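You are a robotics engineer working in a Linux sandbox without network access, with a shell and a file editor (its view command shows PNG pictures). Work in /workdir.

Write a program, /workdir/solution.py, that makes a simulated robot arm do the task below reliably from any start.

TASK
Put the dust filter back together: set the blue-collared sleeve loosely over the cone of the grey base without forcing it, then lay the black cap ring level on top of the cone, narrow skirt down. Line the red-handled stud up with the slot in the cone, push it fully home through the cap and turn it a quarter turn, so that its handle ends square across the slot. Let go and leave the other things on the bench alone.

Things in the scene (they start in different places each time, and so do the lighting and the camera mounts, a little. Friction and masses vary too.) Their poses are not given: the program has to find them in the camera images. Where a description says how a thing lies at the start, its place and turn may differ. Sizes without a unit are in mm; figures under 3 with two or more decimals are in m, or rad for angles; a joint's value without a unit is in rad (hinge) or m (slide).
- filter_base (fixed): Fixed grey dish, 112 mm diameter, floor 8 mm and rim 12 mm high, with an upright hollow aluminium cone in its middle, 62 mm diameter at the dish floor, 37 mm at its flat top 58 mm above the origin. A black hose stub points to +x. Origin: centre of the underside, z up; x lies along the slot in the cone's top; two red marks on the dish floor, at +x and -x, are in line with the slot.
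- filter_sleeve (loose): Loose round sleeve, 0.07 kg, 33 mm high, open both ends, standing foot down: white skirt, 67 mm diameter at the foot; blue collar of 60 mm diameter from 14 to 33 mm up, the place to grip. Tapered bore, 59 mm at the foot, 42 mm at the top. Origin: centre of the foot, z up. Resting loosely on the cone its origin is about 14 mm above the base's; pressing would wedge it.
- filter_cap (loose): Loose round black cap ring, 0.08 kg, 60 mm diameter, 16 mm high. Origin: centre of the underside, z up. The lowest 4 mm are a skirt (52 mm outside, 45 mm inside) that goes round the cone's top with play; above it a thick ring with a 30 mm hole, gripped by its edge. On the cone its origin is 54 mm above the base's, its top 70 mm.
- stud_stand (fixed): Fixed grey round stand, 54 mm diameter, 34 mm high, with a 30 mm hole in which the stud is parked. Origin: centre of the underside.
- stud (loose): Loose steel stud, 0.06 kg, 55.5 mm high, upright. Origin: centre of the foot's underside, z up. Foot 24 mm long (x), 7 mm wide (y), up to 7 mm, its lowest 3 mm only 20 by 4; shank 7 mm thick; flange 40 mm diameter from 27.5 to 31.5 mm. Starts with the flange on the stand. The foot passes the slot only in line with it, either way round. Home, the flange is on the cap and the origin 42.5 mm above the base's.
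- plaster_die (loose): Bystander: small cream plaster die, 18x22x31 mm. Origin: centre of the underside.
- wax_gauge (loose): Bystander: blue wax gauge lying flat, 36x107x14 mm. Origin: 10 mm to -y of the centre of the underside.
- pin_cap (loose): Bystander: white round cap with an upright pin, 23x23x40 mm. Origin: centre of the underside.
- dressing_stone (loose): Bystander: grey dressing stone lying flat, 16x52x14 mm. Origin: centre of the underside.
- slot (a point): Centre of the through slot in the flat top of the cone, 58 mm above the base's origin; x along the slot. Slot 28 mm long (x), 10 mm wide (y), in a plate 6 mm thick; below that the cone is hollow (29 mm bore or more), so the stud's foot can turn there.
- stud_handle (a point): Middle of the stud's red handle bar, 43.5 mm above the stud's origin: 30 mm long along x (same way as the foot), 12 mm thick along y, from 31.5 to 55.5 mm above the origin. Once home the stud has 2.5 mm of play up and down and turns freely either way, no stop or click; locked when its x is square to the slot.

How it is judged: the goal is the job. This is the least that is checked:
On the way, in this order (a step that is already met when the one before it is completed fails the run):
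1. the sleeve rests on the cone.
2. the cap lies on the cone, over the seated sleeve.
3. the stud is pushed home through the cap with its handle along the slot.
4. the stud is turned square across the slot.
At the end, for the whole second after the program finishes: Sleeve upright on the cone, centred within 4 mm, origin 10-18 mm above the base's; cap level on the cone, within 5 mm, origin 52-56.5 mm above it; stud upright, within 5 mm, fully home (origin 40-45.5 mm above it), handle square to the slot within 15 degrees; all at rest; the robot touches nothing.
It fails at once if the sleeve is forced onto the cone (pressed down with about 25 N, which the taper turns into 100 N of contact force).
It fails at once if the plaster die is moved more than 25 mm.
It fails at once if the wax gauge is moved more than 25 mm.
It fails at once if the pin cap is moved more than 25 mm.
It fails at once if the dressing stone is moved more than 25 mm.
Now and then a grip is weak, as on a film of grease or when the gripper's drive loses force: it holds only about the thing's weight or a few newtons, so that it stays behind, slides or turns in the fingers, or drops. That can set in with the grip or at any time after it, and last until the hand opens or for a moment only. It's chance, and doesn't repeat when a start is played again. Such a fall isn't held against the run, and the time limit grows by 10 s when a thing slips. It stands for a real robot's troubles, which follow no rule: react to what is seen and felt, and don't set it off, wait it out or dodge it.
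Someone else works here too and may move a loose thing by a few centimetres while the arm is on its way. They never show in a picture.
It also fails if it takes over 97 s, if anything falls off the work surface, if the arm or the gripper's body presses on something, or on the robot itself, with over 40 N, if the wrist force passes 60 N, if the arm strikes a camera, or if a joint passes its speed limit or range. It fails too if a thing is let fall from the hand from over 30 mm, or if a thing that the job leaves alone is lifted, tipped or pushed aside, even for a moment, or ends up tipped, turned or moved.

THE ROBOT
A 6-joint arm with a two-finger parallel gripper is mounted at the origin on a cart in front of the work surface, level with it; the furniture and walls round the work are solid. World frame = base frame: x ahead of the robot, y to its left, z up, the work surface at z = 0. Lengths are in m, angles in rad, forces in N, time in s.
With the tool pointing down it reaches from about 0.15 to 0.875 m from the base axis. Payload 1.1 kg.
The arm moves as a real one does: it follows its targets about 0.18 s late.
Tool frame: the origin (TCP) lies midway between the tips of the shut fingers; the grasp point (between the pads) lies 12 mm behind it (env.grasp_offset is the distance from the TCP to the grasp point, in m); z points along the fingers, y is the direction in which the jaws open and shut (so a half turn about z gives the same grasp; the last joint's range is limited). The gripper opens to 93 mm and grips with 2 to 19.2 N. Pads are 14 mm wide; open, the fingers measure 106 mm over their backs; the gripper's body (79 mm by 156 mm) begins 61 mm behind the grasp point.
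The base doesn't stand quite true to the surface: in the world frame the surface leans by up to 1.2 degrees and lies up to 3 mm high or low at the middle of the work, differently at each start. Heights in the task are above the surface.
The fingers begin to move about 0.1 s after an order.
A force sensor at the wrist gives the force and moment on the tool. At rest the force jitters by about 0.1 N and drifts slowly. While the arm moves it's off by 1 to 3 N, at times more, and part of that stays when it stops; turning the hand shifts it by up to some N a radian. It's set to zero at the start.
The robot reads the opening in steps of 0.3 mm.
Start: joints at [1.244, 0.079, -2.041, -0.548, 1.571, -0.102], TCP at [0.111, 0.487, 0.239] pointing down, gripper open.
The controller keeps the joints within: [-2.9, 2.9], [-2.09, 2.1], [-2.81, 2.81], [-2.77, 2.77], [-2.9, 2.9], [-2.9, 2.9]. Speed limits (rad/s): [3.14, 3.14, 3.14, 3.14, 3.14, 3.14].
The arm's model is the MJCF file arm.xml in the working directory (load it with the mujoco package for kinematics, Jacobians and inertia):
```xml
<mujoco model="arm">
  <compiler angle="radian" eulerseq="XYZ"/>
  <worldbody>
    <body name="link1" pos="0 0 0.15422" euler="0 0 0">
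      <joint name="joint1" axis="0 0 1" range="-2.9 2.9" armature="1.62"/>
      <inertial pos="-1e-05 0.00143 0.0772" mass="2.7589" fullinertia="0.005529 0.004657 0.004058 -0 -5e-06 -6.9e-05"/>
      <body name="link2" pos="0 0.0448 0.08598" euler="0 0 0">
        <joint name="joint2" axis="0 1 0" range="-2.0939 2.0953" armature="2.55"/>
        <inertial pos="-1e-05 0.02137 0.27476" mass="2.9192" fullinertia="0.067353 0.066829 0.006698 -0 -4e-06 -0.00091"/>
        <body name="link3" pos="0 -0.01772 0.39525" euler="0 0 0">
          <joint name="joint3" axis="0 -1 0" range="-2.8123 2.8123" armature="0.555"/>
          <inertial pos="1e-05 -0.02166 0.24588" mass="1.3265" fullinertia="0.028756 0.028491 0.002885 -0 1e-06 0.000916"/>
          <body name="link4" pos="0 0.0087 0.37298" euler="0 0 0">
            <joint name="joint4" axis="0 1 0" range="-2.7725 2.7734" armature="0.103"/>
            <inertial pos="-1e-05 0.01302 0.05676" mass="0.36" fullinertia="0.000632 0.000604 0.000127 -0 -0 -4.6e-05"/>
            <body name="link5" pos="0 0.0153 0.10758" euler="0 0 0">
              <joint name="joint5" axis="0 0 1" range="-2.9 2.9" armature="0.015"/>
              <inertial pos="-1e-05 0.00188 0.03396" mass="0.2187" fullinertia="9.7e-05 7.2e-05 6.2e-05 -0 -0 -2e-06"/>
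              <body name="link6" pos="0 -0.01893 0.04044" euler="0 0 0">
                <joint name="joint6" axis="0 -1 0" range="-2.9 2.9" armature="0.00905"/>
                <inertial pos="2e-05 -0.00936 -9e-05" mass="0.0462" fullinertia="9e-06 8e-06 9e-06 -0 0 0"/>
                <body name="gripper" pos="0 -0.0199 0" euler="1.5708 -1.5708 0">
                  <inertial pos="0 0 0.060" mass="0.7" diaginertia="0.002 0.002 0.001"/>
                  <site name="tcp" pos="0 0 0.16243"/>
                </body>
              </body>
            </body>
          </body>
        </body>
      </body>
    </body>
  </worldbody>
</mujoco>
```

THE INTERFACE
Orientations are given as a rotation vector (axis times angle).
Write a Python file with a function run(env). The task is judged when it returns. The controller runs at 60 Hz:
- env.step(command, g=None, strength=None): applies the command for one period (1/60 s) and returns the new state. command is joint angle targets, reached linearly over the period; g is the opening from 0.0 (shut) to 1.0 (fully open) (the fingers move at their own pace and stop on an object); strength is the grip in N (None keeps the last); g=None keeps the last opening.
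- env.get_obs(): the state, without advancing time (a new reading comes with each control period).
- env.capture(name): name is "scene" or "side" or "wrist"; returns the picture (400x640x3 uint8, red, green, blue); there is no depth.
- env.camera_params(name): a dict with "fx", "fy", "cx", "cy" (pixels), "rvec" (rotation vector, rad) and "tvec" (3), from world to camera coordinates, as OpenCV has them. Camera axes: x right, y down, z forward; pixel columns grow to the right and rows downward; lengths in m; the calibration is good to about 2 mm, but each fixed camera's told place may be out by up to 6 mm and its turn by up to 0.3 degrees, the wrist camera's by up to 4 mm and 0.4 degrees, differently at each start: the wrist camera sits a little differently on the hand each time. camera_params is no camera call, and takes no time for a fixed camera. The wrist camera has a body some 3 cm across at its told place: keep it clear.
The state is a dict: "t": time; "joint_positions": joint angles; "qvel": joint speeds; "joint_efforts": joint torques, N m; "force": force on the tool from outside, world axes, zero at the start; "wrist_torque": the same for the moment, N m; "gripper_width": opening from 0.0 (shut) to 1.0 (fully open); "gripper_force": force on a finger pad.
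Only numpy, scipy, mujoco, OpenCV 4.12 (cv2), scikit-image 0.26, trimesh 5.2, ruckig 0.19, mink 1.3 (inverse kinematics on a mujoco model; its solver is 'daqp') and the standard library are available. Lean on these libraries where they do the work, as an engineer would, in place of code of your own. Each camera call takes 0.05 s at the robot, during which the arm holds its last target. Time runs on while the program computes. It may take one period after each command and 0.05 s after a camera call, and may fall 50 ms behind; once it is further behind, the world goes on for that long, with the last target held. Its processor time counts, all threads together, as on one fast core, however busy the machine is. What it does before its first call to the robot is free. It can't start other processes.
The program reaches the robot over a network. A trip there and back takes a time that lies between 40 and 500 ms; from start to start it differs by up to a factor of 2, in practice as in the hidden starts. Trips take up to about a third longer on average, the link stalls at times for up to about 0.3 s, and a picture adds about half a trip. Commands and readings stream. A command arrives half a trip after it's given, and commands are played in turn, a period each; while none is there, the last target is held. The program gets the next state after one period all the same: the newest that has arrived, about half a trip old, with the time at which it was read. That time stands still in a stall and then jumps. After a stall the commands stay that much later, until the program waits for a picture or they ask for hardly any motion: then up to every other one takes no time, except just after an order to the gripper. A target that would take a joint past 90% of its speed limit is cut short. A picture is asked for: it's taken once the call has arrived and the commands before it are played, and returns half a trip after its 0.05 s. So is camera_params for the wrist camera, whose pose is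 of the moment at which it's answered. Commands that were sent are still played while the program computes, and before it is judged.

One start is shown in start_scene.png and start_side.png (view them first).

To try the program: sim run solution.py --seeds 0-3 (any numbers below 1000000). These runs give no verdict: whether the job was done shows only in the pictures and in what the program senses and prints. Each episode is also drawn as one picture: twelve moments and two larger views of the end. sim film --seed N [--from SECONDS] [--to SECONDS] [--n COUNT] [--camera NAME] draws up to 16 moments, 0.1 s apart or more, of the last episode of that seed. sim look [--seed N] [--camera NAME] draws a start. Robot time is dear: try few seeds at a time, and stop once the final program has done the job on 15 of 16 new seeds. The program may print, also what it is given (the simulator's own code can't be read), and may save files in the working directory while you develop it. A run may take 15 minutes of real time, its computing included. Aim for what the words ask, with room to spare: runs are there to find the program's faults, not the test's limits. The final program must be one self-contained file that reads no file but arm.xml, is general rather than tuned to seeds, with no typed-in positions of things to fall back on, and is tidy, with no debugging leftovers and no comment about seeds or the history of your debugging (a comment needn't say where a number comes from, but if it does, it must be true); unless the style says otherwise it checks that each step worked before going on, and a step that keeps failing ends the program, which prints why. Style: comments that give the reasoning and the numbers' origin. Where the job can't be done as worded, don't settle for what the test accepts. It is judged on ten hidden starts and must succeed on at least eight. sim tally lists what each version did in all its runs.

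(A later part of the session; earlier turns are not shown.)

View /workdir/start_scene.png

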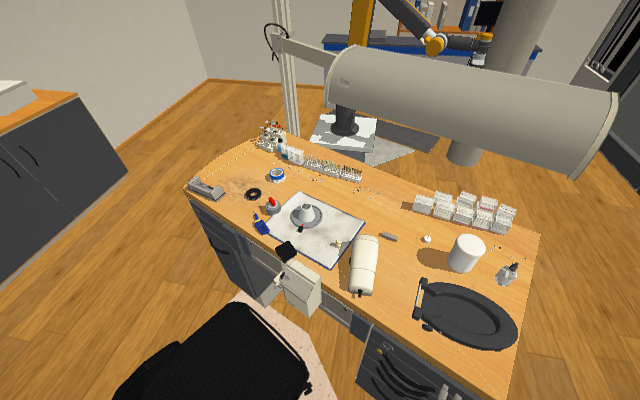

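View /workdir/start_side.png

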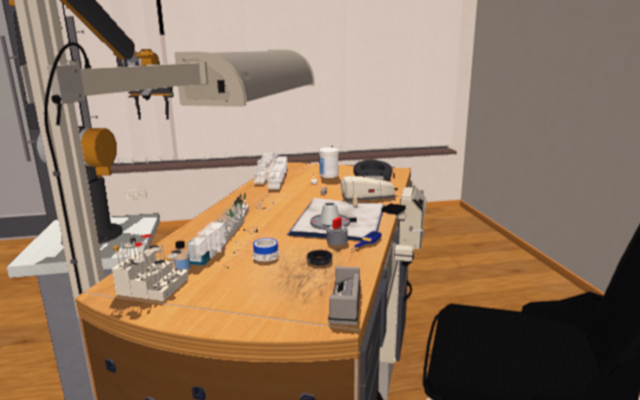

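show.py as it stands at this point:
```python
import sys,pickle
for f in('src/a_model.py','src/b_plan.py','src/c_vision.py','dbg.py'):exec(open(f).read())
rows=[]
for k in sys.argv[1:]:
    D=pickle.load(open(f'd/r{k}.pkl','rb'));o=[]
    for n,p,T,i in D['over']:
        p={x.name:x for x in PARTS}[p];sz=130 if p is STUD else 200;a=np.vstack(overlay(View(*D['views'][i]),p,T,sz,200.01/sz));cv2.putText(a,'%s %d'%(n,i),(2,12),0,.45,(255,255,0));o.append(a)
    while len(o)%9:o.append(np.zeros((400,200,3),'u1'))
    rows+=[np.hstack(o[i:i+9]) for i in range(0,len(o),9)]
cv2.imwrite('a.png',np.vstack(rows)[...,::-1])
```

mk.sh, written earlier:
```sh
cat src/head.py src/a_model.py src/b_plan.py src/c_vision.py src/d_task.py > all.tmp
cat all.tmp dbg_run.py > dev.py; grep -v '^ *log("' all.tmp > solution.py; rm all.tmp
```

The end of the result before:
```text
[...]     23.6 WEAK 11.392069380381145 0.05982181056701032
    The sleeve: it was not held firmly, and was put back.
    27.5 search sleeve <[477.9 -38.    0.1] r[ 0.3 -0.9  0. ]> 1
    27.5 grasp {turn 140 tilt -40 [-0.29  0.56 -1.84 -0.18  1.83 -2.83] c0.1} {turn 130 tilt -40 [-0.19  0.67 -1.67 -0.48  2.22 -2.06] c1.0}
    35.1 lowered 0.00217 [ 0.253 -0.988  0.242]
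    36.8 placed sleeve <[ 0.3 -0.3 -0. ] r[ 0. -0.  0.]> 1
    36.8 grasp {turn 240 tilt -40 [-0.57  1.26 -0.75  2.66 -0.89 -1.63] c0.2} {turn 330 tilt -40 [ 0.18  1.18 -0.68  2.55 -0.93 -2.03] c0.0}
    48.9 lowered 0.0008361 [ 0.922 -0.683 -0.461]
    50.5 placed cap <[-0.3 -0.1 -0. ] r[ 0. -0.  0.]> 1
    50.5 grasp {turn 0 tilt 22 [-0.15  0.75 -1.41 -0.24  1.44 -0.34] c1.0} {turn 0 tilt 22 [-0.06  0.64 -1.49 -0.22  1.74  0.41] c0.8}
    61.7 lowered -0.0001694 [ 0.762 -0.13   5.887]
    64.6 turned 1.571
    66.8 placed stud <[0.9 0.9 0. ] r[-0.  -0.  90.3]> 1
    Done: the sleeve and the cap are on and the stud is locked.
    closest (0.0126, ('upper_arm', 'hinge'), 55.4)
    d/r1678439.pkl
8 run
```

```bash
cd /workdir; cat > ends.py <<'E'
import sys,glob,os,cv2,numpy as np
o=[]
for s in range(int(sys.argv[1]),int(sys.argv[2])+1):
    im=cv2.imread(max(glob.glob(f'pics/film_*_{s}.png'),key=os.path.getmtime))[675:1125,40:480].copy();cv2.putText(im,str(s),(10,45),0,1,(0,255,0),2);o.append(im)
cv2.imwrite('b.png',np.vstack([np.hstack(o[i:i+4]) for i in range(0,len(o),4)]))
E
python ends.py 11 18; python show.py 768743; sed -n '/^# -* the robot/,$p' solution.py; awk 'length>100{print FILENAME":"NR": "length}' solution.py | wc -l; wc -l solution.py
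```

View /workdir/b.png

View /workdir/a.png

```text
# ---------------------------------------------------------------- the robot

GRIP = 19.0  # N, nearly the most there is; none of the parts minds being squeezed
LIGHT_GRIP = 7.0  # N: two pads then slide before they can press the sleeve down with 25 N


class Robot:
    """Streams joint targets and keeps the newest readings."""

    def __init__(self, env, world):
        self.env, self.world = env, world
        self.obs = env.get_obs()
        self.q = np.array(self.obs["joint_positions"])
        self.opening, self.strength = 1.0, GRIP
        self.gripped = None  # the opening at which the fingers stopped on a part
        self.faltered = False  # whether the grip has been weak since the part was last looked at
        told = env.camera_params("wrist")
        self.K = np.array([[told["fx"], 0, told["cx"]], [0, told["fy"], told["cy"]], [0, 0, 1]])
        self.mount = np.linalg.inv(pose(told["tvec"], rotvec(told["rvec"])) @ self.hand)

    @property
    def hand(self):
        return self.world.tcp(self.obs["joint_positions"])

    @property
    def jaws(self):
        return self.obs["gripper_width"] * JAWS_OPEN

    @property
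    def lost_hold(self):
        return self.gripped is not None and self.jaws < self.gripped - 0.006

    @property
    def weak(self):
        return self.gripped is not None and self.obs["gripper_force"] < 0.6 * self.strength

    def step(self, q):
        self.q = q
        self.obs = self.env.step(q, self.opening, self.strength)
        self.faltered |= self.weak

    def settle(self):
        """Wait until the readings show the arm at rest: on its target, or held off it by contact."""
        began = self.obs["t"]
        for _ in range(90):
            self.step(self.q)
            off = np.linalg.norm((self.obs["joint_positions"] - self.q) * LEVER)
            if (np.linalg.norm(self.obs["qvel"] * LEVER) < 0.004
                    and (off < 0.0004 or self.obs["t"] - began > 0.5)):
                return

    def look(self):
        self.settle()
        image = self.env.capture("wrist")
        self.obs = self.env.get_obs()
        return View(image, self.K, self.hand, self.mount, self.jaws, self.gripped is not None)

    def set_jaws(self, opening):
        """Wait until the fingers have moved and stopped again, by the robot's own clock."""
        self.opening, self.gripped = opening, None
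        first = last = self.jaws
        since = self.obs["t"]
        for _ in range(120):
            self.step(self.q)
            if abs(self.jaws - last) > 0.0005:
                last, since = self.jaws, self.obs["t"]
            moved = abs(last - first) > 0.003 or abs(last - opening * JAWS_OPEN) < 0.003
            if moved and self.obs["t"] - since > 0.08:
                return

    def follow(self, path):
        """Run along a joint-space polyline. Its legs overlap by 0.15 s, which barely cuts corners."""
        order = InputParameter(6)
        order.synchronization = Synchronization.Phase  # keeps each leg straight, as it was checked
        order.max_velocity = JOINT_SPEED
        order.max_acceleration = (3.0 if self.gripped is None else 2.5) * JOINT_SPEED
        order.max_jerk = 20 * JOINT_SPEED
        moves = np.zeros((0, 6))
        for a, b in zip(path, path[1:]):
            order.current_position, order.target_position = a, b
            leg = Trajectory(6)
            Ruckig(6).calculate(order, leg)
            times = np.linspace(0, leg.duration, int(leg.duration / DT) + 2)
            more = np.diff([leg.at_time(t)[0] for t in times], axis=0)
            shared = min(9, len(moves), len(more) // 2)
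            more[:shared] += moves[len(moves) - shared:]
            moves = np.r_[moves[:len(moves) - shared], more]
        self.play(path[0] + moves.cumsum(0))

    def travel(self, goal):
        self.follow(Route(self.world, self.q, goal).plan())

    def line_to(self, goal, shares):
        """Postures along the straight way from the present target to a TCP pose."""
        start = self.world.tcp(self.q)
        turn = Rotation.from_matrix(goal[:3, :3] @ start[:3, :3].T).as_rotvec()
        poses = np.array([pose(start[:3, 3] + s * (goal - start)[:3, 3], rotvec(s * turn) @ start[:3, :3])
                          for s in shares])
        return inverse_kinematics(poses, branch_of(self.q))

    def slide(self, goal, speed, limit=None):
        """Move the TCP in a straight line at up to `speed`. See play() for the rest."""
        far = np.linalg.norm((goal - self.world.tcp(self.q))[:3, 3])
        end = self.line_to(goal, [1])[0]
        shares = eased(np.nanmax([far / speed, 2 * travel_time(self.q, end)]))
        return self.play(self.line_to(goal, shares), limit)

    def play(self, postures, limit=None):
        """Stream postures. Returns False if the wrist force changed by over `limit` N first."""
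        if not (abs(postures) < self.world.limits + 0.015).all():
            raise Retry("a straight move would leave the arm's range")
        rest = self.obs["force"]
        for k, q in enumerate(postures):
            read_at = self.obs["t"]
            self.step(q)
            if self.lost_hold:
                self.brake(postures[k:])
                raise Retry("it slipped out of the fingers")
            if limit is None:
                continue
            while self.obs["t"] == read_at:  # the link has stalled: don't push on blind
                self.step(q)
            if np.linalg.norm(self.obs["force"] - rest) > limit:
                # The targets run 0.3 s ahead of the readings, so go back to where it was felt.
                for back in np.linspace(q, self.obs["joint_positions"], 4)[1:]:
                    self.step(back)
                return False
        return True

    def brake(self, postures):
        """Come to a stop within 0.25 s, staying on the checked path."""
        for at in np.linspace(1, 0, 15).cumsum():
            self.step(np.array([np.interp(at, np.arange(len(postures)), joint) for joint in postures.T]))


def eased(seconds, ramp=0.2):
    """Progress from 0 to 1 per period: constant speed for `seconds`, with smoothed ends."""
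    speed = np.convolve(np.ones(int(seconds / DT) + 1), np.hanning(int(ramp / DT)))
    return speed.cumsum() / speed.sum()


# ---------------------------------------------------------------- the job

# Up, and over the lamp's shade (top 0.47 m) with the finger tips above 0.5 m.
OVER_THE_LAMP = np.array([[1.15, 0.08, -1.2, 0.29, 1.57, -0.1], [-0.35, 0.35, -0.92, 0.3, 1.57, -0.1]])
# Hand poses (x, y, z, turn, tilt) that cover the bench and keep 25 mm from the bracket.
# They differ in turn and tilt, because that is what tells the camera's mount from the bench's pose.
SURVEY = [(0.64, -0.22, 0.22, -0.3, 0.0), (0.55, -0.29, 0.14, -1.9, 0.0), (0.55, -0.18, 0.13, -0.5, 0.4),
          (0.64, -0.05, 0.14, -0.5, 0.35), (0.60, 0.0, 0.14, 2.1, -0.6)]
SPARE_VIEWS = [(0.56, 0.02, 0.13, -0.8, 0.55), (0.66, -0.1, 0.15, 1.4, -0.1)]
SEEN, CLEARLY_SEEN = 0.55, 0.8  # shares of a part's outline that the pictures bear out
ATTEMPTS = 4
# Stages of the way down: height above the seat, speed, and the force that stops it. The arm gives
# about 5 N per mm and a stop takes 0.3 s, so where contact is likely it goes at 12 mm/s.
# The sleeve is let go 2 mm high and settles by its own weight; the stud is pushed until it stops.
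DESCENT = {SLEEVE: [(0.010, 0.04, 5), (0.002, 0.012, 3)],
           CAP: [(0.007, 0.04, 5), (0.0005, 0.012, 3)],
           STUD: [(0.018, 0.025, 5), (-0.005, 0.012, 3)]}
# A part is down when it is this near its seat. Blocked, it would be 44, 4 or at least 12.5 mm high.
DOWN = {SLEEVE: 0.008, CAP: 0.0032, STUD: 0.007}
# Along and across the slot, in which the stud's foot has 2 mm and 1.5 mm of play each way.
NUDGES = [(0, 0), (0, 0.0015), (0, -0.0015), (0.002, 0), (-0.002, 0), (0, 0.003), (0, -0.003)]


class Job:
    def __init__(self, env):
        self.world = World()
        self.robot = Robot(env, self.world)
        self.bench = self.base = None
        self.where = {}   # the last known pose of each part
        self.grip = None  # TCP in the held part's frame
        self.views = []   # taken since a part was last touched

    def note(self, part, T):
        self.where[part] = T
        self.world.put(part.name, T)

    def seat(self, part):
        return self.base @ lift(part.seat)

    def is_seated(self, part):
        off = np.linalg.inv(self.seat(part)) @ self.where[part]
        return np.hypot(*off[:2, 3]) < 0.004 and abs(off[2, 3]) < 0.0035 and off[2, 2] > np.cos(0.1)

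    # ---- looking

    def view_from(self, x, y, z, turn, tilt):
        T = pose([x, y, z]) @ spin(turn) @ pose(rotation=hand_rotation(tilt))
        self.robot.travel(inverse_kinematics(T, (1, 1)))
        return self.robot.look()

    def survey(self):
        """Calibrate, and find everything."""
        robot, world = self.robot, self.world
        robot.opening = 0.1  # shut fingers hide less of the bench
        robot.follow([robot.q, *OVER_THE_LAMP])
        views = [self.view_from(*place) for place in SURVEY]
        robot.mount, self.bench = calibrate(views)
        views = [replace(view, mount=robot.mount) for view in views]
        world.put("bench", self.bench)
        world.put("gauge", find_gauge(views, self.bench))
        spare = list(SPARE_VIEWS)
        while (base := find_base(views, self.bench)) is None:
            if not spare:
                raise Failed("the base's red marks were not found")
            views.append(self.view_from(*spare.pop(0)))
        self.base = base
        world.put("dish", base)
        world.put("cone", base)
        for part in PARTS:
            fit = Fit(None, 0.0)
            for first in range(len(views) - 1):  # if it was moved meanwhile, only the later ones agree
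                if fit.support < CLEARLY_SEEN:
                    fit = best_fit([fit, find_standing(views[first:], part, self.bench)])
            if fit.T is None:
                raise Failed(f"the {part.name} was not found")
            self.note(part, fit.T)
        world.put("stand", self.where[STUD] @ lift(-STUD.rest))
        robot.opening = 1.0

    def check_places(self, part):
        """Look again from above the part, since someone may have moved it or its neighbour."""
        view = self.robot.look()
        self.views.append(view)
        for thing in (CAP, SLEEVE) if part is SLEEVE else (part,):
            fit = fit_pose([view], thing, self.where[thing], on_the_level(thing))
            if fit.support < CLEARLY_SEEN:
                moved = find_standing([view], thing, self.bench)
                if moved.support >= CLEARLY_SEEN and np.linalg.norm((moved.T - fit.T)[:3, 3]) < 0.08:
                    fit = moved
            if fit.support >= (SEEN if thing is part else CLEARLY_SEEN):
                self.note(thing, fit.T)
            elif thing is part:
                raise Retry("it is not where it was")

    def search(self, part):
        """Find a part that has got away, with as few extra views as will do."""
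        views = self.views
        views.append(self.robot.look())
        lost_at = self.robot.hand[:2, 3]
        places = sorted(SURVEY + SPARE_VIEWS, key=lambda place: np.linalg.norm(place[:2] - lost_at))
        while True:
            fit = best_fit([find_standing(views, part, self.bench), self.find_seated(views, part)])
            if fit.support < 0.9 and len(views) > 1:
                fallen = find_fallen(views, part, self.bench)
                if fallen.support > fit.support + 0.1:  # more freedom always fits a little better
                    fit = fallen
            if fit.support >= (CLEARLY_SEEN if len(views) < 3 else SEEN):
                if not toppled(part, fit.T, self.bench):
                    self.note(part, fit.T)
                    return
                if len(views) > 3:
                    raise Failed(f"the {part.name} has fallen over, and the arm has no room to right it")
            if not places:
                raise Failed(f"the {part.name} can't be found any more")
            views.append(self.view_from(*places.pop(0)))

    def find_seated(self, views, part):
        return best_fit(fit_pose(views, part, self.seat(part) @ spin(turn), on_the_level(part))
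                        for turn in start_turns(part))

    # ---- handling

    def close_on(self, part, T, stance):
        """From above the part at T, go down and grip it."""
        robot = self.robot
        self.world.put(part.name, None)
        self.grip, self.views = stance.grip, []
        if not robot.slide(T @ self.grip, 0.04, limit=6):
            raise Retry("the fingers met something on the way down")
        robot.settle()
        robot.strength = GRIP
        robot.set_jaws(0)
        width = 0.060 if part is not STUD else 0.030 if by_the_ends(stance.turn) else 0.012
        if abs(robot.jaws - width) > 0.003:
            raise Retry("the fingers did not close on it properly")
        robot.gripped, robot.faltered = robot.jaws, False

    def clear_above(self, hand):
        """A pose straight above a hand pose, from which the arm is free to travel."""
        for height in CLEAR, OFF_HANDLE, 0.05, 0.07:
            if self.world.room(self.robot.line_to(lift(height) @ hand, [1])) > LEAST_ROOM / 2:
                return lift(height) @ hand
        return hand

    def rise(self):
        self.robot.slide(self.clear_above(self.world.tcp(self.robot.q)), 0.08, limit=10)

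    def let_go(self):
        self.world.hold(None)
        self.robot.set_jaws(1)
        self.rise()

    def fetch(self, part):
        """Bring the part to just above its seat. Returns the seat, turned as the part now is."""
        robot, world = self.robot, self.world
        for _ in range(ATTEMPTS):
            planned = self.where[part]
            world.put(part.name, None)
            pick, place = choose_grasp(world, part, planned, self.base, robot.q)
            world.put(part.name, planned)
            robot.travel(pick.q)
            self.check_places(part)
            change = np.linalg.inv(planned) @ self.where[part]
            # The jaws square the handle up, so the turn that was checked for room can stay.
            aim = planned @ pose(change[:3, 3])
            world.put(part.name, None)
            if (np.linalg.norm(change[:3, 3]) < 0.004 and abs(heading(change)) < 0.1
                    and world.room(robot.line_to(aim @ pick.grip, [0.5, 1])) > 0.75 * LEAST_ROOM):
                break
        else:
            raise Retry("it keeps moving")
        world.hold(part, pick.grip)
        lifted = self.clear_above(aim @ pick.grip)
        carry = Route(world, robot.line_to(lifted, [1])[0], place.q).plan()
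        self.close_on(part, aim, pick)
        if robot.weak or not robot.slide(lifted, 0.08, limit=10) or robot.weak:
            robot.slide(aim @ pick.grip, 0.025, limit=4)
            robot.gripped = None
            raise Retry("it was not held firmly, and was put back")
        robot.follow(carry)
        if part is not STUD:  # a ring's turn means nothing, so its frame is lined up with the jaws
            self.grip = spin(-pick.turn) @ self.grip
        return self.seat(part) @ place.grip @ np.linalg.inv(self.grip)

    def check_grip(self, part):
        """See whether the part has slid or swung in the fingers. If so, take that in and say so."""
        robot = self.robot
        view = robot.look()
        if robot.lost_hold:
            raise Retry("it slipped out of the fingers")
        felt, robot.faltered = robot.faltered, False
        expected = view.hand @ np.linalg.inv(self.grip)
        unmoved = fit_pose([view], part, expected, [0.0003] * 3 + [0] * 3, reaches=(3, 3))
        if unmoved.support >= SEEN and not felt:
            return False
        # One picture tells little about depth, so the fit leans on the physics: a part slides
        # downward far more readily than sideways, and can only swing about the jaws' axis.
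        across = abs(self.grip[:3, 1]) > 0.7
        moved = best_fit(fit_pose([view], part, expected @ lift(-drop), [0.0003, 0.0003, 0.01, *swing * across])
                         for drop, swing in ((0, 0.01), (0.008, 0.01)))
        if moved.support < CLEARLY_SEEN:
            moved = fit_pose([view], part, moved.T, [0.002, 0.002, 0.01, *0.3 * across], (20, 12, 8, 4, 3))
        if moved.support < max(SEEN, unmoved.support + (-0.05 if felt else 0.25)):
            return False
        self.grip = np.linalg.inv(moved.T) @ view.hand
        return True

    def held_pose(self):
        return self.robot.hand @ np.linalg.inv(self.grip)

    def line_up(self, part, seat):
        """Bring a part that has shifted in the fingers upright over its seat. Returns the seat,
        which is turned if the arm has no room to do it from the side it is on."""
        robot, world = self.robot, self.world
        options = stances(world, seat, hand_turns(part)[::2], self.grip, hover(part))
        if not options:
            raise Failed(f"the {part.name} has swung too far in the fingers to be fitted")
        best = min(options, key=lambda option: option.cost + 5 * travel_cost(robot.q, option.q))
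        if travel_time(robot.q, best.q) < 0.1:
            robot.follow([robot.q, best.q])
        else:
            world.hold(part, self.grip)
            self.rise()
            robot.travel(best.q)
            world.hold(None)
        robot.settle()
        return seat @ spin(best.turn)

    def lower(self, part, seat):
        """Feel the part down onto its seat; where it is blocked, try a little to one side."""
        robot = self.robot

        def height():
            return (np.linalg.inv(seat) @ self.held_pose())[2, 3]

        shifted = self.check_grip(part)
        down = DOWN[part]
        for nudge in NUDGES:
            if shifted:
                seat = self.line_up(part, seat)
                down = max(down, 0.007)  # how far it slid is only known to a few mm
            aim = seat @ pose(seat[:3, :3].T @ self.base[:3, :2] @ nudge)
            robot.strength = LIGHT_GRIP if part is SLEEVE else GRIP
            if any(nudge):
                robot.slide(aim @ lift(height()) @ self.grip, 0.02)
            for level, speed, limit in DESCENT[part]:
                if level < height() and not robot.slide(aim @ lift(level) @ self.grip, speed, limit):
                    break
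            # A blocked stud may slide up in a weak grip, and the hand go down as if it were in.
            if part is STUD or robot.faltered:
                shifted = self.check_grip(part)
            else:
                robot.settle()
                shifted = False
            if height() < DOWN[part]:
                return
            robot.slide(lift(hover(part) - height() if shifted else 0.006) @ robot.hand, 0.05)
            robot.settle()
        raise Failed(f"the {part.name} does not go down onto its seat")

    def turn(self, angles):
        """Turn the held stud as far toward one of `angles` as there is room for."""
        robot = self.robot
        # Ease the flange off the cap, by half the 2.5 mm of play, so that nothing rubs.
        robot.slide(lift(0.0012) @ robot.hand, 0.02)
        T, branch = self.world.tcp(robot.q) @ np.linalg.inv(self.grip), branch_of(robot.q)
        _, sweep = best_sweep(self.world, T, self.grip, branch, angles)

        def postures(shares):
            return inverse_kinematics(T @ spin(sweep * shares) @ self.grip, branch)

        tenths = postures(np.linspace(0, 1, 11))
        seconds = max(abs(sweep) / 0.8, 12 * travel_time(tenths[:-1], tenths[1:]).max())
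        robot.play(postures(eased(seconds, ramp=0.5)), limit=15)
        robot.settle()

    def release(self, part):
        """Let go of the fitted part and see how it lies."""
        self.let_go()
        self.views = [self.robot.look()]
        fit = self.find_seated(self.views, part)
        self.note(part, fit.T)
        if fit.support < SEEN or not self.is_seated(part):
            raise Retry("it does not lie on its seat")

    # ---- the steps

    def fit(self, part):
        if self.is_seated(part):
            return
        seat = self.fetch(part)
        self.world.hold(None)  # from here on it is meant to touch
        self.lower(part, seat)
        if part is STUD:
            self.turn((QUARTER, -QUARTER))
        self.release(part)

    def lock(self, part):
        """Fit the stud, and grip it anew for as long as its handle isn't square to the slot."""
        self.fit(part)
        for _ in range(ATTEMPTS):
            left = wrap(heading(self.base) + QUARTER - heading(self.where[part]), np.pi)
            if abs(left) < np.radians(7):
                return
            self.world.put(part.name, None)
            stance = choose_regrip(self.world, self.where[part], left, self.robot.q)
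            self.world.put(part.name, self.where[part])
            self.robot.travel(stance.q)
            self.robot.settle()
            self.close_on(part, self.where[part], stance)
            self.turn([left])
            self.release(part)
        raise Retry("it does not stay turned")

    def persist(self, step, part):
        """Do a step; when it goes wrong, let go, find the part and begin the step again."""
        for _ in range(ATTEMPTS):
            try:
                return step(part)
            except Retry as why:
                print(f"The {part.name}: {why}.")
            if self.robot.gripped is not None and not self.robot.lost_hold:
                raise Failed(f"the {part.name} can be neither fitted nor safely let go")
            self.world.put(part.name, None)
            self.let_go()
            self.search(part)
        raise Failed(f"the {part.name} was not fitted in {ATTEMPTS} attempts")


def run(env):
    job = Job(env)
    try:
        job.survey()
        job.persist(job.fit, SLEEVE)
        job.persist(job.fit, CAP)
        job.persist(job.lock, STUD)
        print("Done: the sleeve and the cap are on and the stud is locked.")
    except (Failed, Retry) as why:
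        print(f"Stopped: {why}.")
30
1417 solution.py
```

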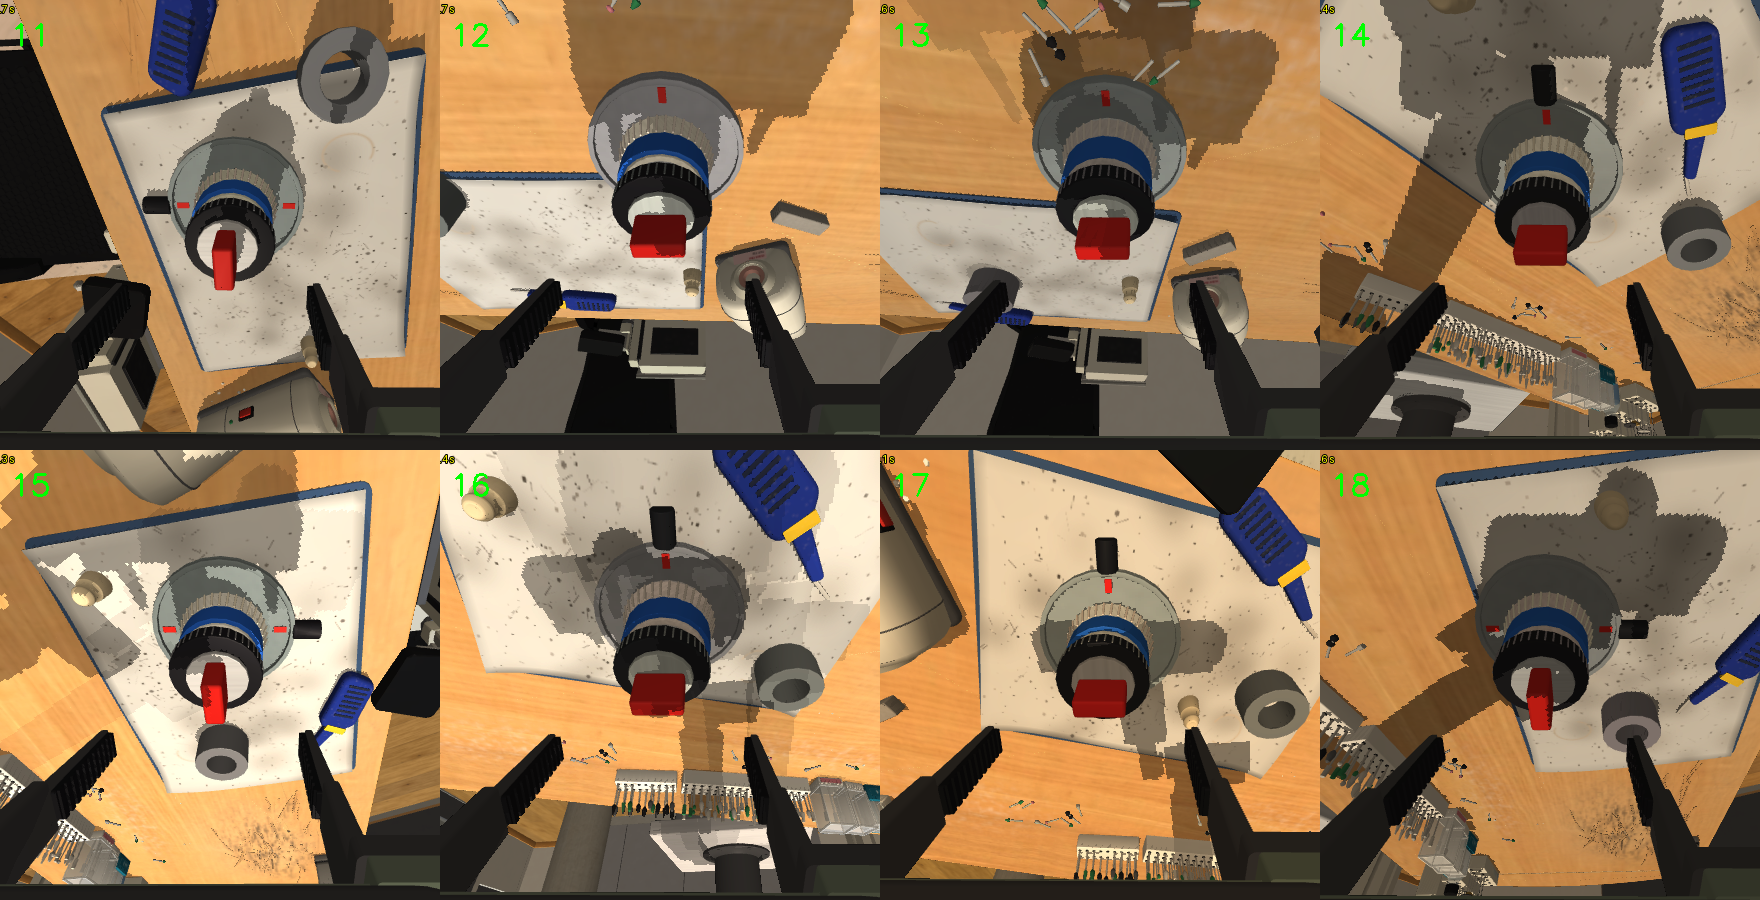

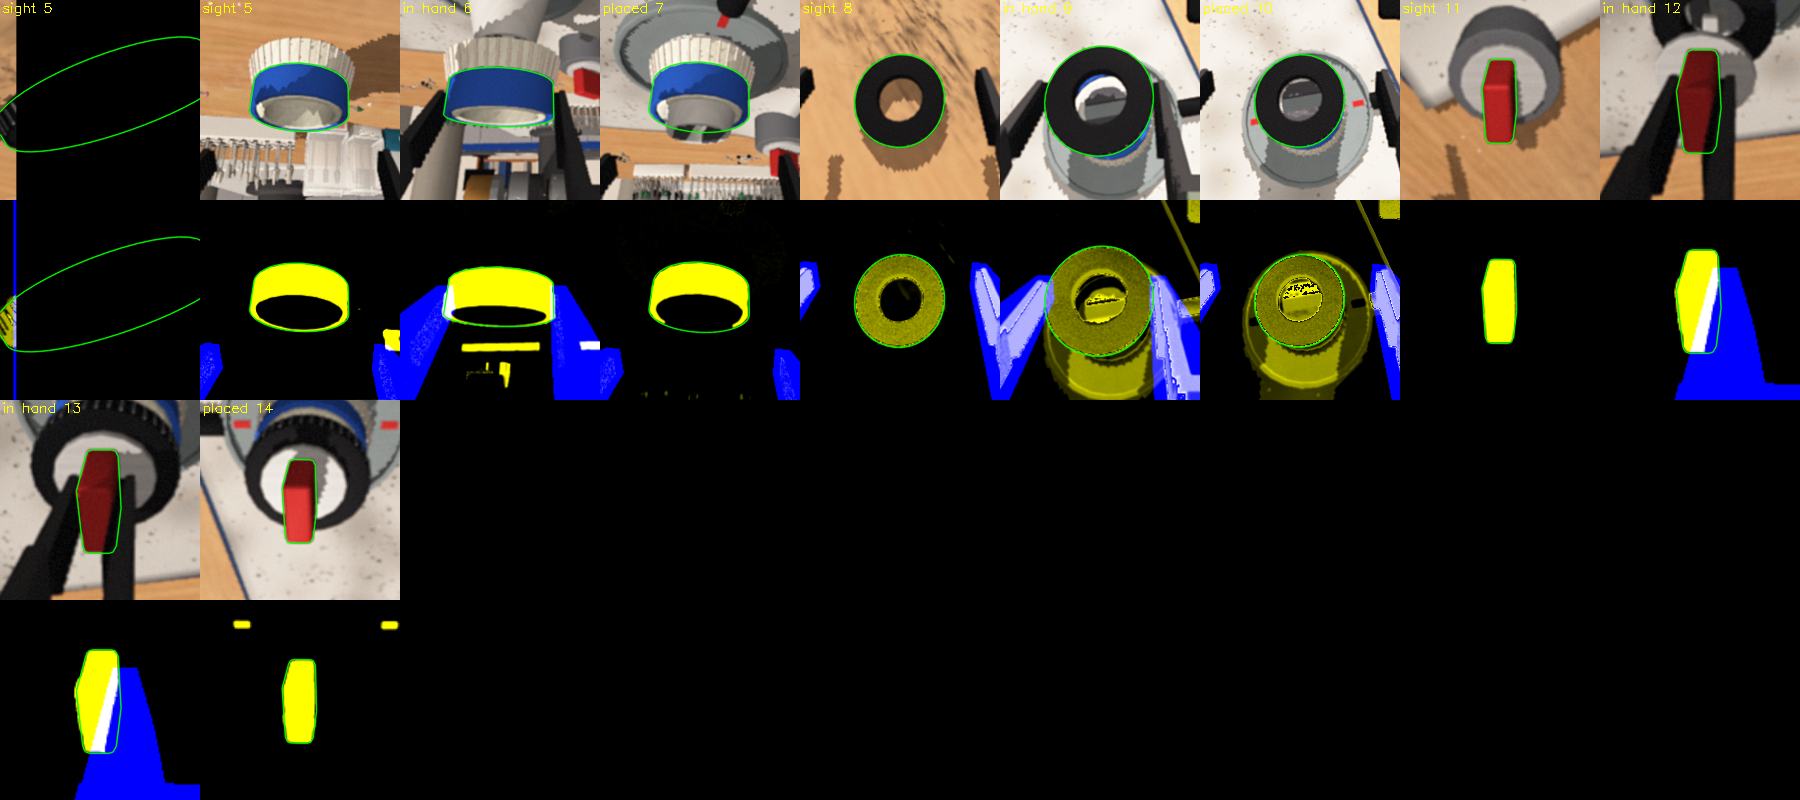

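```bash
cd /workdir && cat mk.sh && cat src/head.py src/a_model.py src/b_plan.py
```

```bash
cd /workdir && cat src/c_vision.py
```

```bash
cd /workdir && cat src/d_task.py
```

```text
cat src/head.py src/a_model.py src/b_plan.py src/c_vision.py src/d_task.py > all.tmp
cat all.tmp dbg_run.py > dev.py; grep -v '^ *log("' all.tmp > solution.py; rm all.tmp
"""Reassemble the dust filter: sleeve onto the cone, cap onto its top, stud in and a quarter turn.

The bracket of the bench lamp crosses the arm's path at elbow height, and for most places on the
bench it rules out a hand that points straight down. So each part is gripped with the hand leant
about the jaws' axis, which leaves the part upright. The lean and the arm's branch are chosen, and
the moves between are planned, on a collision model.

All seeing is done with the wrist camera. Its mount is off by more than the stud's play in the
slot, and the bench's lean shifts the bracket by up to 11 mm, so both are measured first.
"""
from dataclasses import dataclass, replace
from itertools import combinations, product
from typing import NamedTuple

import cv2
import mujoco
import numpy as np
from ruckig import InputParameter, Ruckig, Synchronization, Trajectory
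from scipy.optimize import least_squares
from scipy.spatial.transform import Rotation

cv2.setNumThreads(1)  # processor time of all threads counts, so threads only add overhead

DT = 1 / 60
UP = np.array([0.0, 0.0, 1.0])


class Failed(Exception):
    """The job can't go on; the text says why."""


class Retry(Exception):
    """This attempt at a step didn't work, but another one may."""


# ---------------------------------------------------------------- parts

@dataclass(frozen=True)
class Part:
    """Sizes in m, from the task text. Heights are above the part's origin unless noted."""
    name: str
    radius: float   # of a cylinder round the whole part
    height: float
    rest: float     # origin above the bench at the start
    seat: float     # origin above the base's origin when fitted
    entry: float    # the same when its underside is level with the top of what it goes onto
    tip: float      # lowest corner of the fingers when gripping


# The finger tips stay 3 mm above the sleeve's skirt, 3.5 mm above the bench beside the cap,
# and 4 mm above the stud's flange.
SLEEVE = Part("sleeve", 0.0335, 0.033, rest=0.0, seat=0.014, entry=0.058, tip=0.017)
CAP = Part("cap", 0.030, 0.016, rest=0.0, seat=0.054, entry=0.058, tip=0.0035)
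STUD = Part("stud", 0.020, 0.0555, rest=0.034 - 0.0275, seat=0.0425, entry=0.070, tip=0.0355)
PARTS = (SLEEVE, CAP, STUD)


# ---------------------------------------------------------------- poses and kinematics

def pose(position=(0, 0, 0), rotation=np.eye(3)):
    T = np.eye(4)
    T[:3, :3], T[:3, 3] = rotation, position
    return T


def rotvec(vector):
    return cv2.Rodrigues(np.asarray(vector, float))[0]


def spin(angle):
    """Turn about z; an array of angles gives a stack of poses."""
    T = np.tile(np.eye(4), np.shape(angle) + (1, 1))
    T[..., 0, 0] = T[..., 1, 1] = np.cos(angle)
    T[..., 1, 0] = np.sin(angle)
    T[..., 0, 1] = -T[..., 1, 0]
    return T


def lift(height):
    return pose(height * UP)


def heading(T):
    return np.arctan2(T[1, 0], T[0, 0])


def wrap(angle, period=2 * np.pi):
    return (angle + period / 2) % period - period / 2


def apply(T, points):
    return points @ T[:3, :3].T + T[:3, 3]


# Sums of the offsets in arm.xml.
SIDE, SHOULDER, UPPER_ARM, FOREARM, LINK4, HAND = 0.05108, 0.2402, 0.39525, 0.37298, 0.14802, 0.20126
# (wrist, elbow): link 4 points outward (1) or is folded back (-1); the elbow is up (1) or down.
BRANCHES = list(product((1, -1), repeat=2))


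def branch_of(q):
    return np.sign(q[4]), -np.sign(q[2])


def dot(a, b):
    return (a * b).sum(-1)


def wrist_angles(q1, T, wrist):
    """Pitch of link 4 from the vertical, and joints 5 and 6, that give the hand T's attitude."""
    x, y, z = (T[..., :3, k] for k in range(3))
    outward = np.stack([np.cos(q1), np.sin(q1), 0 * q1], -1)
    left = np.cross(UP, outward)
    link4 = wrist * np.cross(z, left)
    return (np.arctan2(dot(link4, outward), link4[..., 2]), wrist * np.arccos(-dot(z, left)),
            np.arctan2(-dot(link4, y), dot(link4, x)))


def inverse_kinematics(T, branch):
    """Joint angles for a TCP pose, or a stack of them; NaN where out of reach.

    Joints 2 to 4 are parallel, so there is a closed form. Unlike an iterative solver it gives
    each branch, and fast enough to try thousands of grasps.
    """
    wrist, elbow = branch
    x, y, z = np.moveaxis(T[..., :3, 3] - HAND * T[..., :3, 2], -1, 0)  # where axes 5 and 6 meet
    q1 = np.arctan2(y, x) - np.arcsin(SIDE / np.hypot(x, y))
    pitch, q5, q6 = wrist_angles(q1, T, wrist)
    u = x * np.cos(q1) + y * np.sin(q1) - LINK4 * np.sin(pitch)
    v = z - SHOULDER - LINK4 * np.cos(pitch)
    cosine = (u * u + v * v - UPPER_ARM ** 2 - FOREARM ** 2) / (2 * UPPER_ARM * FOREARM)
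    bend = elbow * np.arccos(np.where(abs(cosine) < 1, cosine, np.nan))
    q2 = np.arctan2(u, v) - np.arctan2(FOREARM * np.sin(bend), UPPER_ARM + FOREARM * np.cos(bend))
    return np.stack([q1, q2, -bend, wrap(pitch - q2 - bend), q5, q6], -1)


def hand_rotation(tilt):
    """Hand pointing down, leant about the jaws' axis; a positive tilt has the camera underneath."""
    return rotvec([0, tilt, 0]) @ np.diag([1.0, -1.0, -1.0])


def grip_pose(part, tilt):
    """TCP in the part's frame. The part's axis crosses the 14 mm pads 7 mm from their tips."""
    R = hand_rotation(tilt)
    height = part.tip + 0.007 * (np.cos(tilt) + abs(np.sin(tilt)))
    return pose(height * UP + 0.007 * R[:, 2], R)


# ---------------------------------------------------------------- collision model

JAWS_OPEN = 0.093
WORK_MIDDLE = np.array([0.55, -0.1, 0.0])

# Furniture, as boxes on a level bench: centre x, y, turn, half length, half width, bottom, top.
# The lamp's bracket, hinge and switch were measured by touch, the rest was read from pictures.
FURNITURE = {
    "bracket": (0.2019, -0.1217, 0.9134, 0.181, 0.011, 0.387, 0.4403),
    "hinge": (0.3038, 0.0137, 0.9134, 0.021, 0.013, 0.387, 0.4403),
    "switch": (0.3669, -0.0048, 1.1335, 0.004, 0.010, 0.368, 0.401),
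    "post": (0.075, -0.275, 0.9134, 0.06, 0.045, -0.1, 1.0),
    "bur_racks": (0.350, 0.010, 1.32, 0.145, 0.022, 0.0, 0.06),
    "boxes": (0.275, -0.21, 1.10, 0.095, 0.03, 0.0, 0.08),
    "tool_rack": (0.205, -0.36, 1.15, 0.06, 0.06, 0.0, 0.125),
    "controller": (0.570, -0.48, 1.14, 0.088, 0.032, 0.0, 0.052),
    "bench_peg": (0.815, -0.068, 0.75, 0.035, 0.035, 0.0, 0.05),
    "drawer": (0.90, 0.0, 1.14, 0.12, 0.04, -0.1, 0.08),
    "motor": (0.795, 0.17, 0.0, 0.115, 0.045, 0.0, 0.09),
    "jar": (0.725, 0.46, 0.0, 0.05, 0.05, 0.0, 0.135),
    "trays": (0.53, 0.50, 1.3, 0.19, 0.07, 0.0, 0.09),
}
FAR_EDGE = np.array([0.918, -0.397]) / 0.767  # (x, y) @ FAR_EDGE is 1 along the bench's far edge
MAT = (0.678, -0.019, 1.18, 0.148, 0.115, 0.0, 0.031)  # the 31 mm die stands somewhere on it


class World:
    """What the arm could run into.

    Each pair of shapes has a gap that it should ideally keep. The 'room' of a posture is the
    least share of that gap which any pair has left: 1 is ample, 0 is touching.
    """

    def __init__(self):
        spec = mujoco.MjSpec.from_file("arm.xml")
        kind = mujoco.mjtGeom

        def shape(body, name, type_, size, **placing):
            body.add_geom(name=name, type=type_, size=np.resize(size, 3), contype=0, conaffinity=0,
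                          **placing)

        def keep(gap, these, those):
            for a, b in product(these, those):
                spec.add_pair(geomname1=a, geomname2=b, margin=gap)

        # The first three were fitted to touches against the bracket, the others to pictures.
        links = {"upper_arm": ("link2", 0.040, [0, 0.027, 0, 0, 0.027, 0.33]),
                 "elbow": ("link3", 0.040, [0, -0.003, 0, 0, 0.05, 0]),
                 "forearm": ("link3", 0.028, [0, 0, 0, 0, -0.03, 0.373]),
                 "motor4": ("link4", 0.036, [0, -0.035, 0, 0, 0.04, 0]),
                 "tube": ("link4", 0.025, [0, 0.015, 0, 0, 0.015, 0.13]),
                 "motor6": ("link6", 0.026, [0, 0, 0, 0, 0.045, 0])}
        for name, (body, radius, ends) in links.items():
            shape(spec.body(body), name, kind.mjGEOM_CAPSULE, radius, fromto=ends)
        tool = spec.body("gripper").add_body(name="tool", pos=spec.site("tcp").pos)
        # The body's stated 79 mm are, by touch and in pictures, a slim palm and a lug on one side.
        # The fingers count as open. Meshes, since MuJoCo's gap between two boxes is unreliable.
        blocks = {"palm": ([0.022, 0.078, 0.042], [0, 0, -0.121]),
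                  "lug": ([0.018, 0.025, 0.02], [-0.039, 0, -0.104]),
                  "finger_a": ([0.007, 0.004, 0.036], [0, 0.05, -0.036]),
                  "finger_b": ([0.007, 0.004, 0.036], [0, -0.05, -0.036])}
        for name, (half, centre) in blocks.items():
            spec.add_mesh(name=name, uservert=np.multiply(list(product((-1, 1), repeat=3)), half).ravel())
            shape(tool, name, kind.mjGEOM_MESH, half, pos=centre, meshname=name)
        shape(tool, "camera", kind.mjGEOM_SPHERE, 0.024, pos=[0.082, 0.024, -0.142])
        # Compiled off-centre and turned, or MuJoCo would ignore the pose that hold() gives it.
        shape(tool, "held", kind.mjGEOM_CYLINDER, 0.035, pos=[0, 0, 0.01], euler=[0, 0.1, 0])

        bench = spec.worldbody.add_body(name="bench", mocap=True)
        shape(bench, "surface", kind.mjGEOM_PLANE, 1.0)
        shape(spec.worldbody.add_body(name="deck", mocap=True, pos=-UP), "deck",
              kind.mjGEOM_PLANE, 1.0)  # a raised floor, put in while travelling
        for name, (x, y, turn, length, width, bottom, top) in {**FURNITURE, "mat": MAT}.items():
            shape(bench, name, kind.mjGEOM_BOX, [length, width, (top - bottom) / 2],
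                  pos=[x, y, (top + bottom) / 2], euler=[0, 0, turn])
        # The dish's cylinder takes in most of the hose stub; the cone's is as wide as its middle.
        things = {"dish": (0.06, 0.016), "cone": (0.024, 0.058), "stand": (0.027, 0.034),
                  **{part.name: (part.radius, part.height) for part in PARTS}}
        for name, (radius, height) in things.items():
            body = spec.worldbody.add_body(name=name, mocap=True, pos=-UP)
            shape(body, name, kind.mjGEOM_CYLINDER, [radius, height / 2], pos=height / 2 * UP)

        # The gauge's box is long enough for its nose to point either way.
        gauge = spec.worldbody.add_body(name="gauge", mocap=True, pos=-UP)
        shape(gauge, "gauge", kind.mjGEOM_BOX, [0.08, 0.02, 0.008], pos=0.008 * UP)

        lamp = ["bracket", "hinge", "switch", "post"]
        on_bench = [name for name in [*FURNITURE, *things, "gauge"] if name not in lamp]
        arm = ["upper_arm", "elbow", "forearm"]
        hand = ["palm", "lug", "camera"]
        wrist = ["motor4", "tube", "motor6"]
        tips = ["finger_a", "finger_b", "held"]
        keep(0.025, arm, lamp + on_bench + ["mat", "surface"])
        keep(0.05, wrist + hand + tips, lamp)
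        keep(0.025, wrist, on_bench + ["mat", "deck"])
        keep(0.015, hand, on_bench + ["mat", "deck"])
        keep(0.04, wrist + hand, ["surface"])
        keep(0.01, tips, on_bench + ["deck"])
        keep(0.002, tips[:2], ["surface"])
        keep(0.02, hand, ["upper_arm", "forearm"])
        self.model = spec.compile()
        self.data = mujoco.MjData(self.model)
        self.limits = self.model.jnt_range[:, 1] - 0.03
        self.places = {"bench": pose()}
        self.hold(None)

    def put(self, name, T):
        """Place a thing, or with None take it out of the way."""
        self.places[name] = T
        T = lift(-1) if T is None else T
        index = self.model.body(name).mocapid[0]
        self.data.mocap_pos[index] = T[:3, 3]
        mujoco.mju_mat2Quat(self.data.mocap_quat[index], T[:3, :3].flatten())

    def hold(self, part, grip=None):
        """Put a part (or None) in the hand."""
        self.grip = grip
        held = self.model.geom("held")
        if part is None:
            held.size[:2], held.pos = 0.001, self.model.geom("palm").pos
        else:
            T = np.linalg.inv(grip) @ lift(part.height / 2)
            held.size[:2], held.pos = (part.radius, part.height / 2), T[:3, 3]
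            mujoco.mju_mat2Quat(held.quat, T[:3, :3].flatten())

    def tcp(self, q):
        self.data.qpos[:] = q
        mujoco.mj_kinematics(self.model, self.data)
        return pose(self.data.site_xpos[0], self.data.site_xmat[0].reshape(3, 3))

    def room_at(self, q):
        self.data.qpos[:] = q
        mujoco.mj_kinematics(self.model, self.data)
        mujoco.mj_collision(self.model, self.data)
        contact = self.data.contact
        return (contact.dist / contact.includemargin).min() if self.data.ncon else 1.0

    def room(self, postures):
        """Least room over one or more postures; negative if any is out of range or collides."""
        postures = np.atleast_2d(postures)
        if not (abs(postures) < self.limits).all():
            return -1.0
        least = 1.0
        for q in postures:
            least = min(least, self.room_at(q))
            if least < 0:
                break
        return least


# ---------------------------------------------------------------- paths and grasps

JOINT_SPEED = np.array([1.2, 1.0, 1.7, 2.2, 2.2, 2.3])  # rad/s, under 3/4 of the limit
LEVER = np.array([0.7, 0.7, 0.5, 0.25, 0.2, 0.09])      # m that the hand moves per rad of a joint
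TILTS = np.radians(np.arange(-70, 61, 2.5))
QUARTER = np.pi / 2
PAST_LAMP = 0.25  # angle of the first joint at which the arm is well past the end of the bracket
LEAST_ROOM = 0.2  # 5 mm from the bracket, whose place is known to about 2 mm after the survey
CLEAR = 0.036     # straight rise after gripping: the stud's foot is 27.5 mm deep in its stand
OFF_HANDLE = 0.026  # the fingers reach 20 mm down the handle


def travel_time(a, b):
    return (abs(a - b) / JOINT_SPEED).max(-1)


def duration(path):
    """Starting and stopping add about 0.4 s to each leg."""
    return sum(travel_time(a, b) + 0.4 for a, b in zip(path, path[1:]))


class Route:
    """A collision-free path between two postures, by RRT-Connect and then shortening."""

    def __init__(self, world, start, goal):
        self.world, self.start, self.goal = world, start, goal
        self.random = np.random.default_rng(0)
        self.needed = 0.6
        self.least_upright = -1.0
        self.end_room = None

    def plan(self):
        world, ends = self.world, (self.start, self.goal)
        # The deck keeps the fingers, and what they hold, above the die and the flat bystanders.
        world.put("deck", world.places["bench"] @ lift(0.028))
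        try:
            self.end_room = np.array([world.room(q) for q in ends])
            if self.end_room.min() < LEAST_ROOM / 2:
                raise Retry("the arm is too hemmed in to travel")
            can_stay_level = world.grip is not None and self.start[4] * self.goal[4] > 0
            level = min(map(self.upright, ends)) if can_stay_level else -1.0
            for self.needed, sag in (0.6, 0.05), (0.5, 0.3), (0.4, 2.0), (0.4, 2.0):
                self.least_upright = level - sag  # cosines: within 18 degrees, 45, then anyhow
                if path := self.search():
                    paths = [self.shorten(path)]
                    while len(paths) < 3 and duration(paths[0]) > 2 and (path := self.search()):
                        paths.append(self.shorten(path))
                    return min(paths, key=duration)
            raise Retry("no clear path was found")
        finally:
            world.put("deck", None)

    def upright(self, q):
        return self.world.tcp(q)[2, :3] @ self.world.grip[2, :3]

    def could_drop(self, q):
        """Whether a part that slipped here would land on the bench, the right way up."""
        return self.upright(q) >= self.least_upright and self.world.tcp(q)[:2, 3] @ FAR_EDGE < 0.95

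    def free(self, a, b):
        line = np.linspace(a, b, int(np.linalg.norm((b - a) * LEVER) / 0.008) + 2)[::-1]
        if self.least_upright > -1 and not all(map(self.could_drop, line[::8])):
            return False
        # The ends may be tight, but the room must grow as the arm gets away and speeds up.
        away = np.linalg.norm((line[:, None] - [self.start, self.goal]) * LEVER, axis=2)
        needed = np.minimum((self.end_room - 0.05 + 2 * away).min(1), self.needed)
        return all(self.world.room_at(line[k]) >= needed[k]
                   for first in (0, 2, 1, 3) for k in range(first, len(line), 4))

    def samples(self):
        """Clear postures with the hand over the bench, turned much as at one of the two ends.

        They are drawn by joint angles, not by hand poses: the way under the lamp needs an almost
        straight elbow, which hardly any hand pose gives.
        """
        random, n = self.random, 12
        for _, end in product(range(100), (self.start, self.goal)):
            q1 = random.choice([self.start[0], self.goal[0], 0, PAST_LAMP], n) + random.normal(0, 0.07, n)
            q2 = random.uniform(0.3, 1.75, n)
            drop = random.uniform(0.28, 0.46, n) - SHOULDER - UPPER_ARM * np.cos(q2)  # to joint 4
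            forearm = np.arccos(np.clip(drop / FOREARM, -1, 1))
            hand = spin(q1 - end[0] + random.normal(0, 2 * random.random(), n)) @ self.world.tcp(end)
            pitch, q5, q6 = wrist_angles(q1, hand, np.sign(end[4]))
            q4 = end[3] + wrap(pitch - forearm - end[3])
            limits = self.world.limits - 0.01
            for q in np.clip(np.c_[q1, q2, q2 - forearm, q4, q5, q6], -limits, limits):
                if self.world.room_at(q) >= 0.8 and self.free(q, q):
                    yield q

    def search(self):
        if self.free(self.start, self.goal):
            return [self.start, self.goal]

        def grow(tree, target):
            """A tree is a list of paths from its root. Returns the one that got nearest."""
            tips = np.array([path[-1] for path in tree])
            path = tree[np.linalg.norm((tips - target) * LEVER, axis=1).argmin()]
            steps = int(np.linalg.norm((target - path[-1]) * LEVER) / 0.08) + 2
            for q in np.linspace(path[-1], target, steps)[1:]:
                if not self.free(path[-1], q):
                    break
                path = path + [q]
                tree.append(path)
            return path

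        trees = [[self.start]], [[self.goal]]
        for turn, sample in enumerate(self.samples()):
            one = grow(trees[turn % 2], sample)
            other = grow(trees[1 - turn % 2], one[-1])
            if np.allclose(one[-1], other[-1]):
                path = one + other[-2::-1]
                return path[::-1] if turn % 2 else path
        return None

    def shorten(self, path):
        """Drop the corners that can be skipped, and pull the others toward the straight line."""
        for _ in range(4):
            kept, i = [path[0]], 0
            while i < len(path) - 1:
                i = next(j for j in range(len(path) - 1, i, -1)
                         if j == i + 1 or self.free(path[i], path[j]))
                kept.append(path[i])
            path = kept
            for _, i in product(range(5), range(1, len(path) - 1)):
                a, corner, b = path[i - 1:i + 2]
                share = travel_time(a, corner) / (travel_time(a, corner) + travel_time(corner, b))
                q = corner + self.random.random(6) ** 2 * (a + share * (b - a) - corner)
                if self.free(a, q) and self.free(q, b):
                    path[i] = q
        return path


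@dataclass
class Stance:
    """One way for the arm to hold a part at some place."""
    turn: float       # of the hand about the part's axis
    grip: np.ndarray  # TCP in the part's frame
    q: np.ndarray     # the posture at the top of the straight way down
    cost: float


def stances(world, T, turns, grip, rise):
    """The ways to hold the part at T that have room there and up to `rise` above."""
    low = T @ spin(turns) @ grip
    line = np.stack([lift(h) @ low for h in (0, rise / 2, rise)], 1)
    found = []
    for branch in BRANCHES:
        postures = inverse_kinematics(line, branch)
        # Some range and some bend of the elbow are kept in reserve for small corrections.
        usable = (abs(postures) < world.limits - 0.03).all(2) & (abs(postures[..., 2]) > 0.2)
        for k in np.flatnonzero(usable.all(1)):
            room = world.room(postures[k])
            if room >= LEAST_ROOM:
                found.append(Stance(turns[k], spin(turns[k]) @ grip, postures[k, -1], room_cost(room)))
    return found


def room_cost(room):
    """Costs are in about the seconds they are worth; under 10 mm from the bracket gets dear."""
    return 4 * (1 - room) ** 2 + 30 * max(0.4 - room, 0)


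def tilt_cost(grip):
    """Upright hands are best, and the camera, which leans 0.32 rad itself, should look down."""
    tilt = -np.arcsin(grip[2, 0])
    return 0.7 * tilt ** 2 + 0.7 * (tilt + 0.32) ** 2


def travel_cost(a, b):
    """Roughly the seconds from a to b.

    The upper arm is level with the bracket at 1.03 rad. To get from above it to below it the
    arm must go round the bracket's end.
    """
    crosses = (a[1] > 1.03 and a[0] < 0) != (b[1] > 1.03 and b[0] < 0)
    return travel_time(a, b) + 2.0 * crosses


def hand_turns(part):
    """A ring can be gripped from any side, the handle by its flats or by its ends."""
    return np.radians(np.arange(0, 360, 90 if part is STUD else 10))


def by_the_ends(turn):
    return abs(np.sin(turn)) > 0.5


def hover(part):
    """Height above its seat at which a part is lined up: 10 mm short of going on."""
    return max(part.entry + 0.010 - part.seat, 0.022)


def best_sweep(world, T, grip, branch, angles):
    """How far to turn the stud at T toward one of `angles` without letting go: cost and angle."""
    options = [(np.inf, 0.0)]
    for angle in angles:
        steps = np.linspace(0, angle, 10)
        hands = T @ spin(steps) @ grip
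        # The hand must also be able to rise off the handle wherever it stops.
        postures = inverse_kinematics(np.stack([hands, lift(OFF_HANDLE) @ hands], 1), branch)
        room = 1.0
        for step, q in zip(steps, postures):
            room = min(room, world.room(q))
            if room < LEAST_ROOM:
                break
            left = abs(angle - step)  # anything left takes another grip
            options.append((room_cost(room) + (3 + left if left else 0), step))
    return min(options)


def set_downs(world, part, base, grip):
    """The stances in which the part can be fitted."""
    seat = base @ lift(part.seat)
    options = stances(world, seat, hand_turns(part), grip, hover(part))
    if part is STUD:
        for option in options:
            cost, _ = best_sweep(world, seat, option.grip, branch_of(option.q), (QUARTER, -QUARTER))
            option.cost += 0.6 * cost
    return options


def choose_grasp(world, part, T, base, q):
    """The cheapest pair of stances to pick the part up at T and to fit it, with one tilt."""
    def cost(pair):
        pick, place = pair
        # Changing the wrist's branch tips the part on its side. A dropped ring can usually be
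        # picked up again but a dropped stud can't, so its carry counts for more.
        carry = travel_cost(pick.q, place.q) + 4.0 * (pick.q[4] * place.q[4] < 0)
        if part is STUD:
            carry = 1.5 * carry + by_the_ends(pick.turn)  # the flats square it up better
        return pick.cost + place.cost + tilt_cost(pick.grip) + 0.3 * travel_cost(q, pick.q) + carry

    pairs = []
    # A higher grip leaves the arm more room but the part less way to slide, so it is a last resort.
    for raised in 0, min(0.008, part.height - part.tip - 0.009):
        for tilt in TILTS:
            grip = lift(raised) @ grip_pose(part, tilt)
            picks = stances(world, T, hand_turns(part), grip, CLEAR)
            picks.sort(key=lambda pick: pick.cost + 0.3 * travel_cost(q, pick.q))
            places = set_downs(world, part, base, grip) if picks else []
            pairs += [(pick, place) for pick, place in product(picks[:12], places)
                      if part is not STUD or by_the_ends(pick.turn) == by_the_ends(place.turn)]
        if any(max(pick.cost, place.cost) < 4.5 for pick, place in pairs):
            break
    if not pairs:
        raise Retry(f"the arm has no room to grip the {part.name} and fit it")
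    return min(pairs, key=cost)


def choose_regrip(world, T, angle, q):
    """The best stance for turning the stud, which is home at T, on by `angle`."""
    options = []
    for tilt in TILTS[::2]:
        for stance in stances(world, T, hand_turns(STUD), grip_pose(STUD, tilt), OFF_HANDLE):
            cost, sweep = best_sweep(world, T, stance.grip, branch_of(stance.q), [angle])
            if sweep:
                options.append((cost + tilt_cost(stance.grip) + 0.5 * travel_cost(q, stance.q), stance))
    if not options:
        raise Retry("the arm has no room to turn the stud")
    return min(options, key=lambda option: option[0])[1]
```

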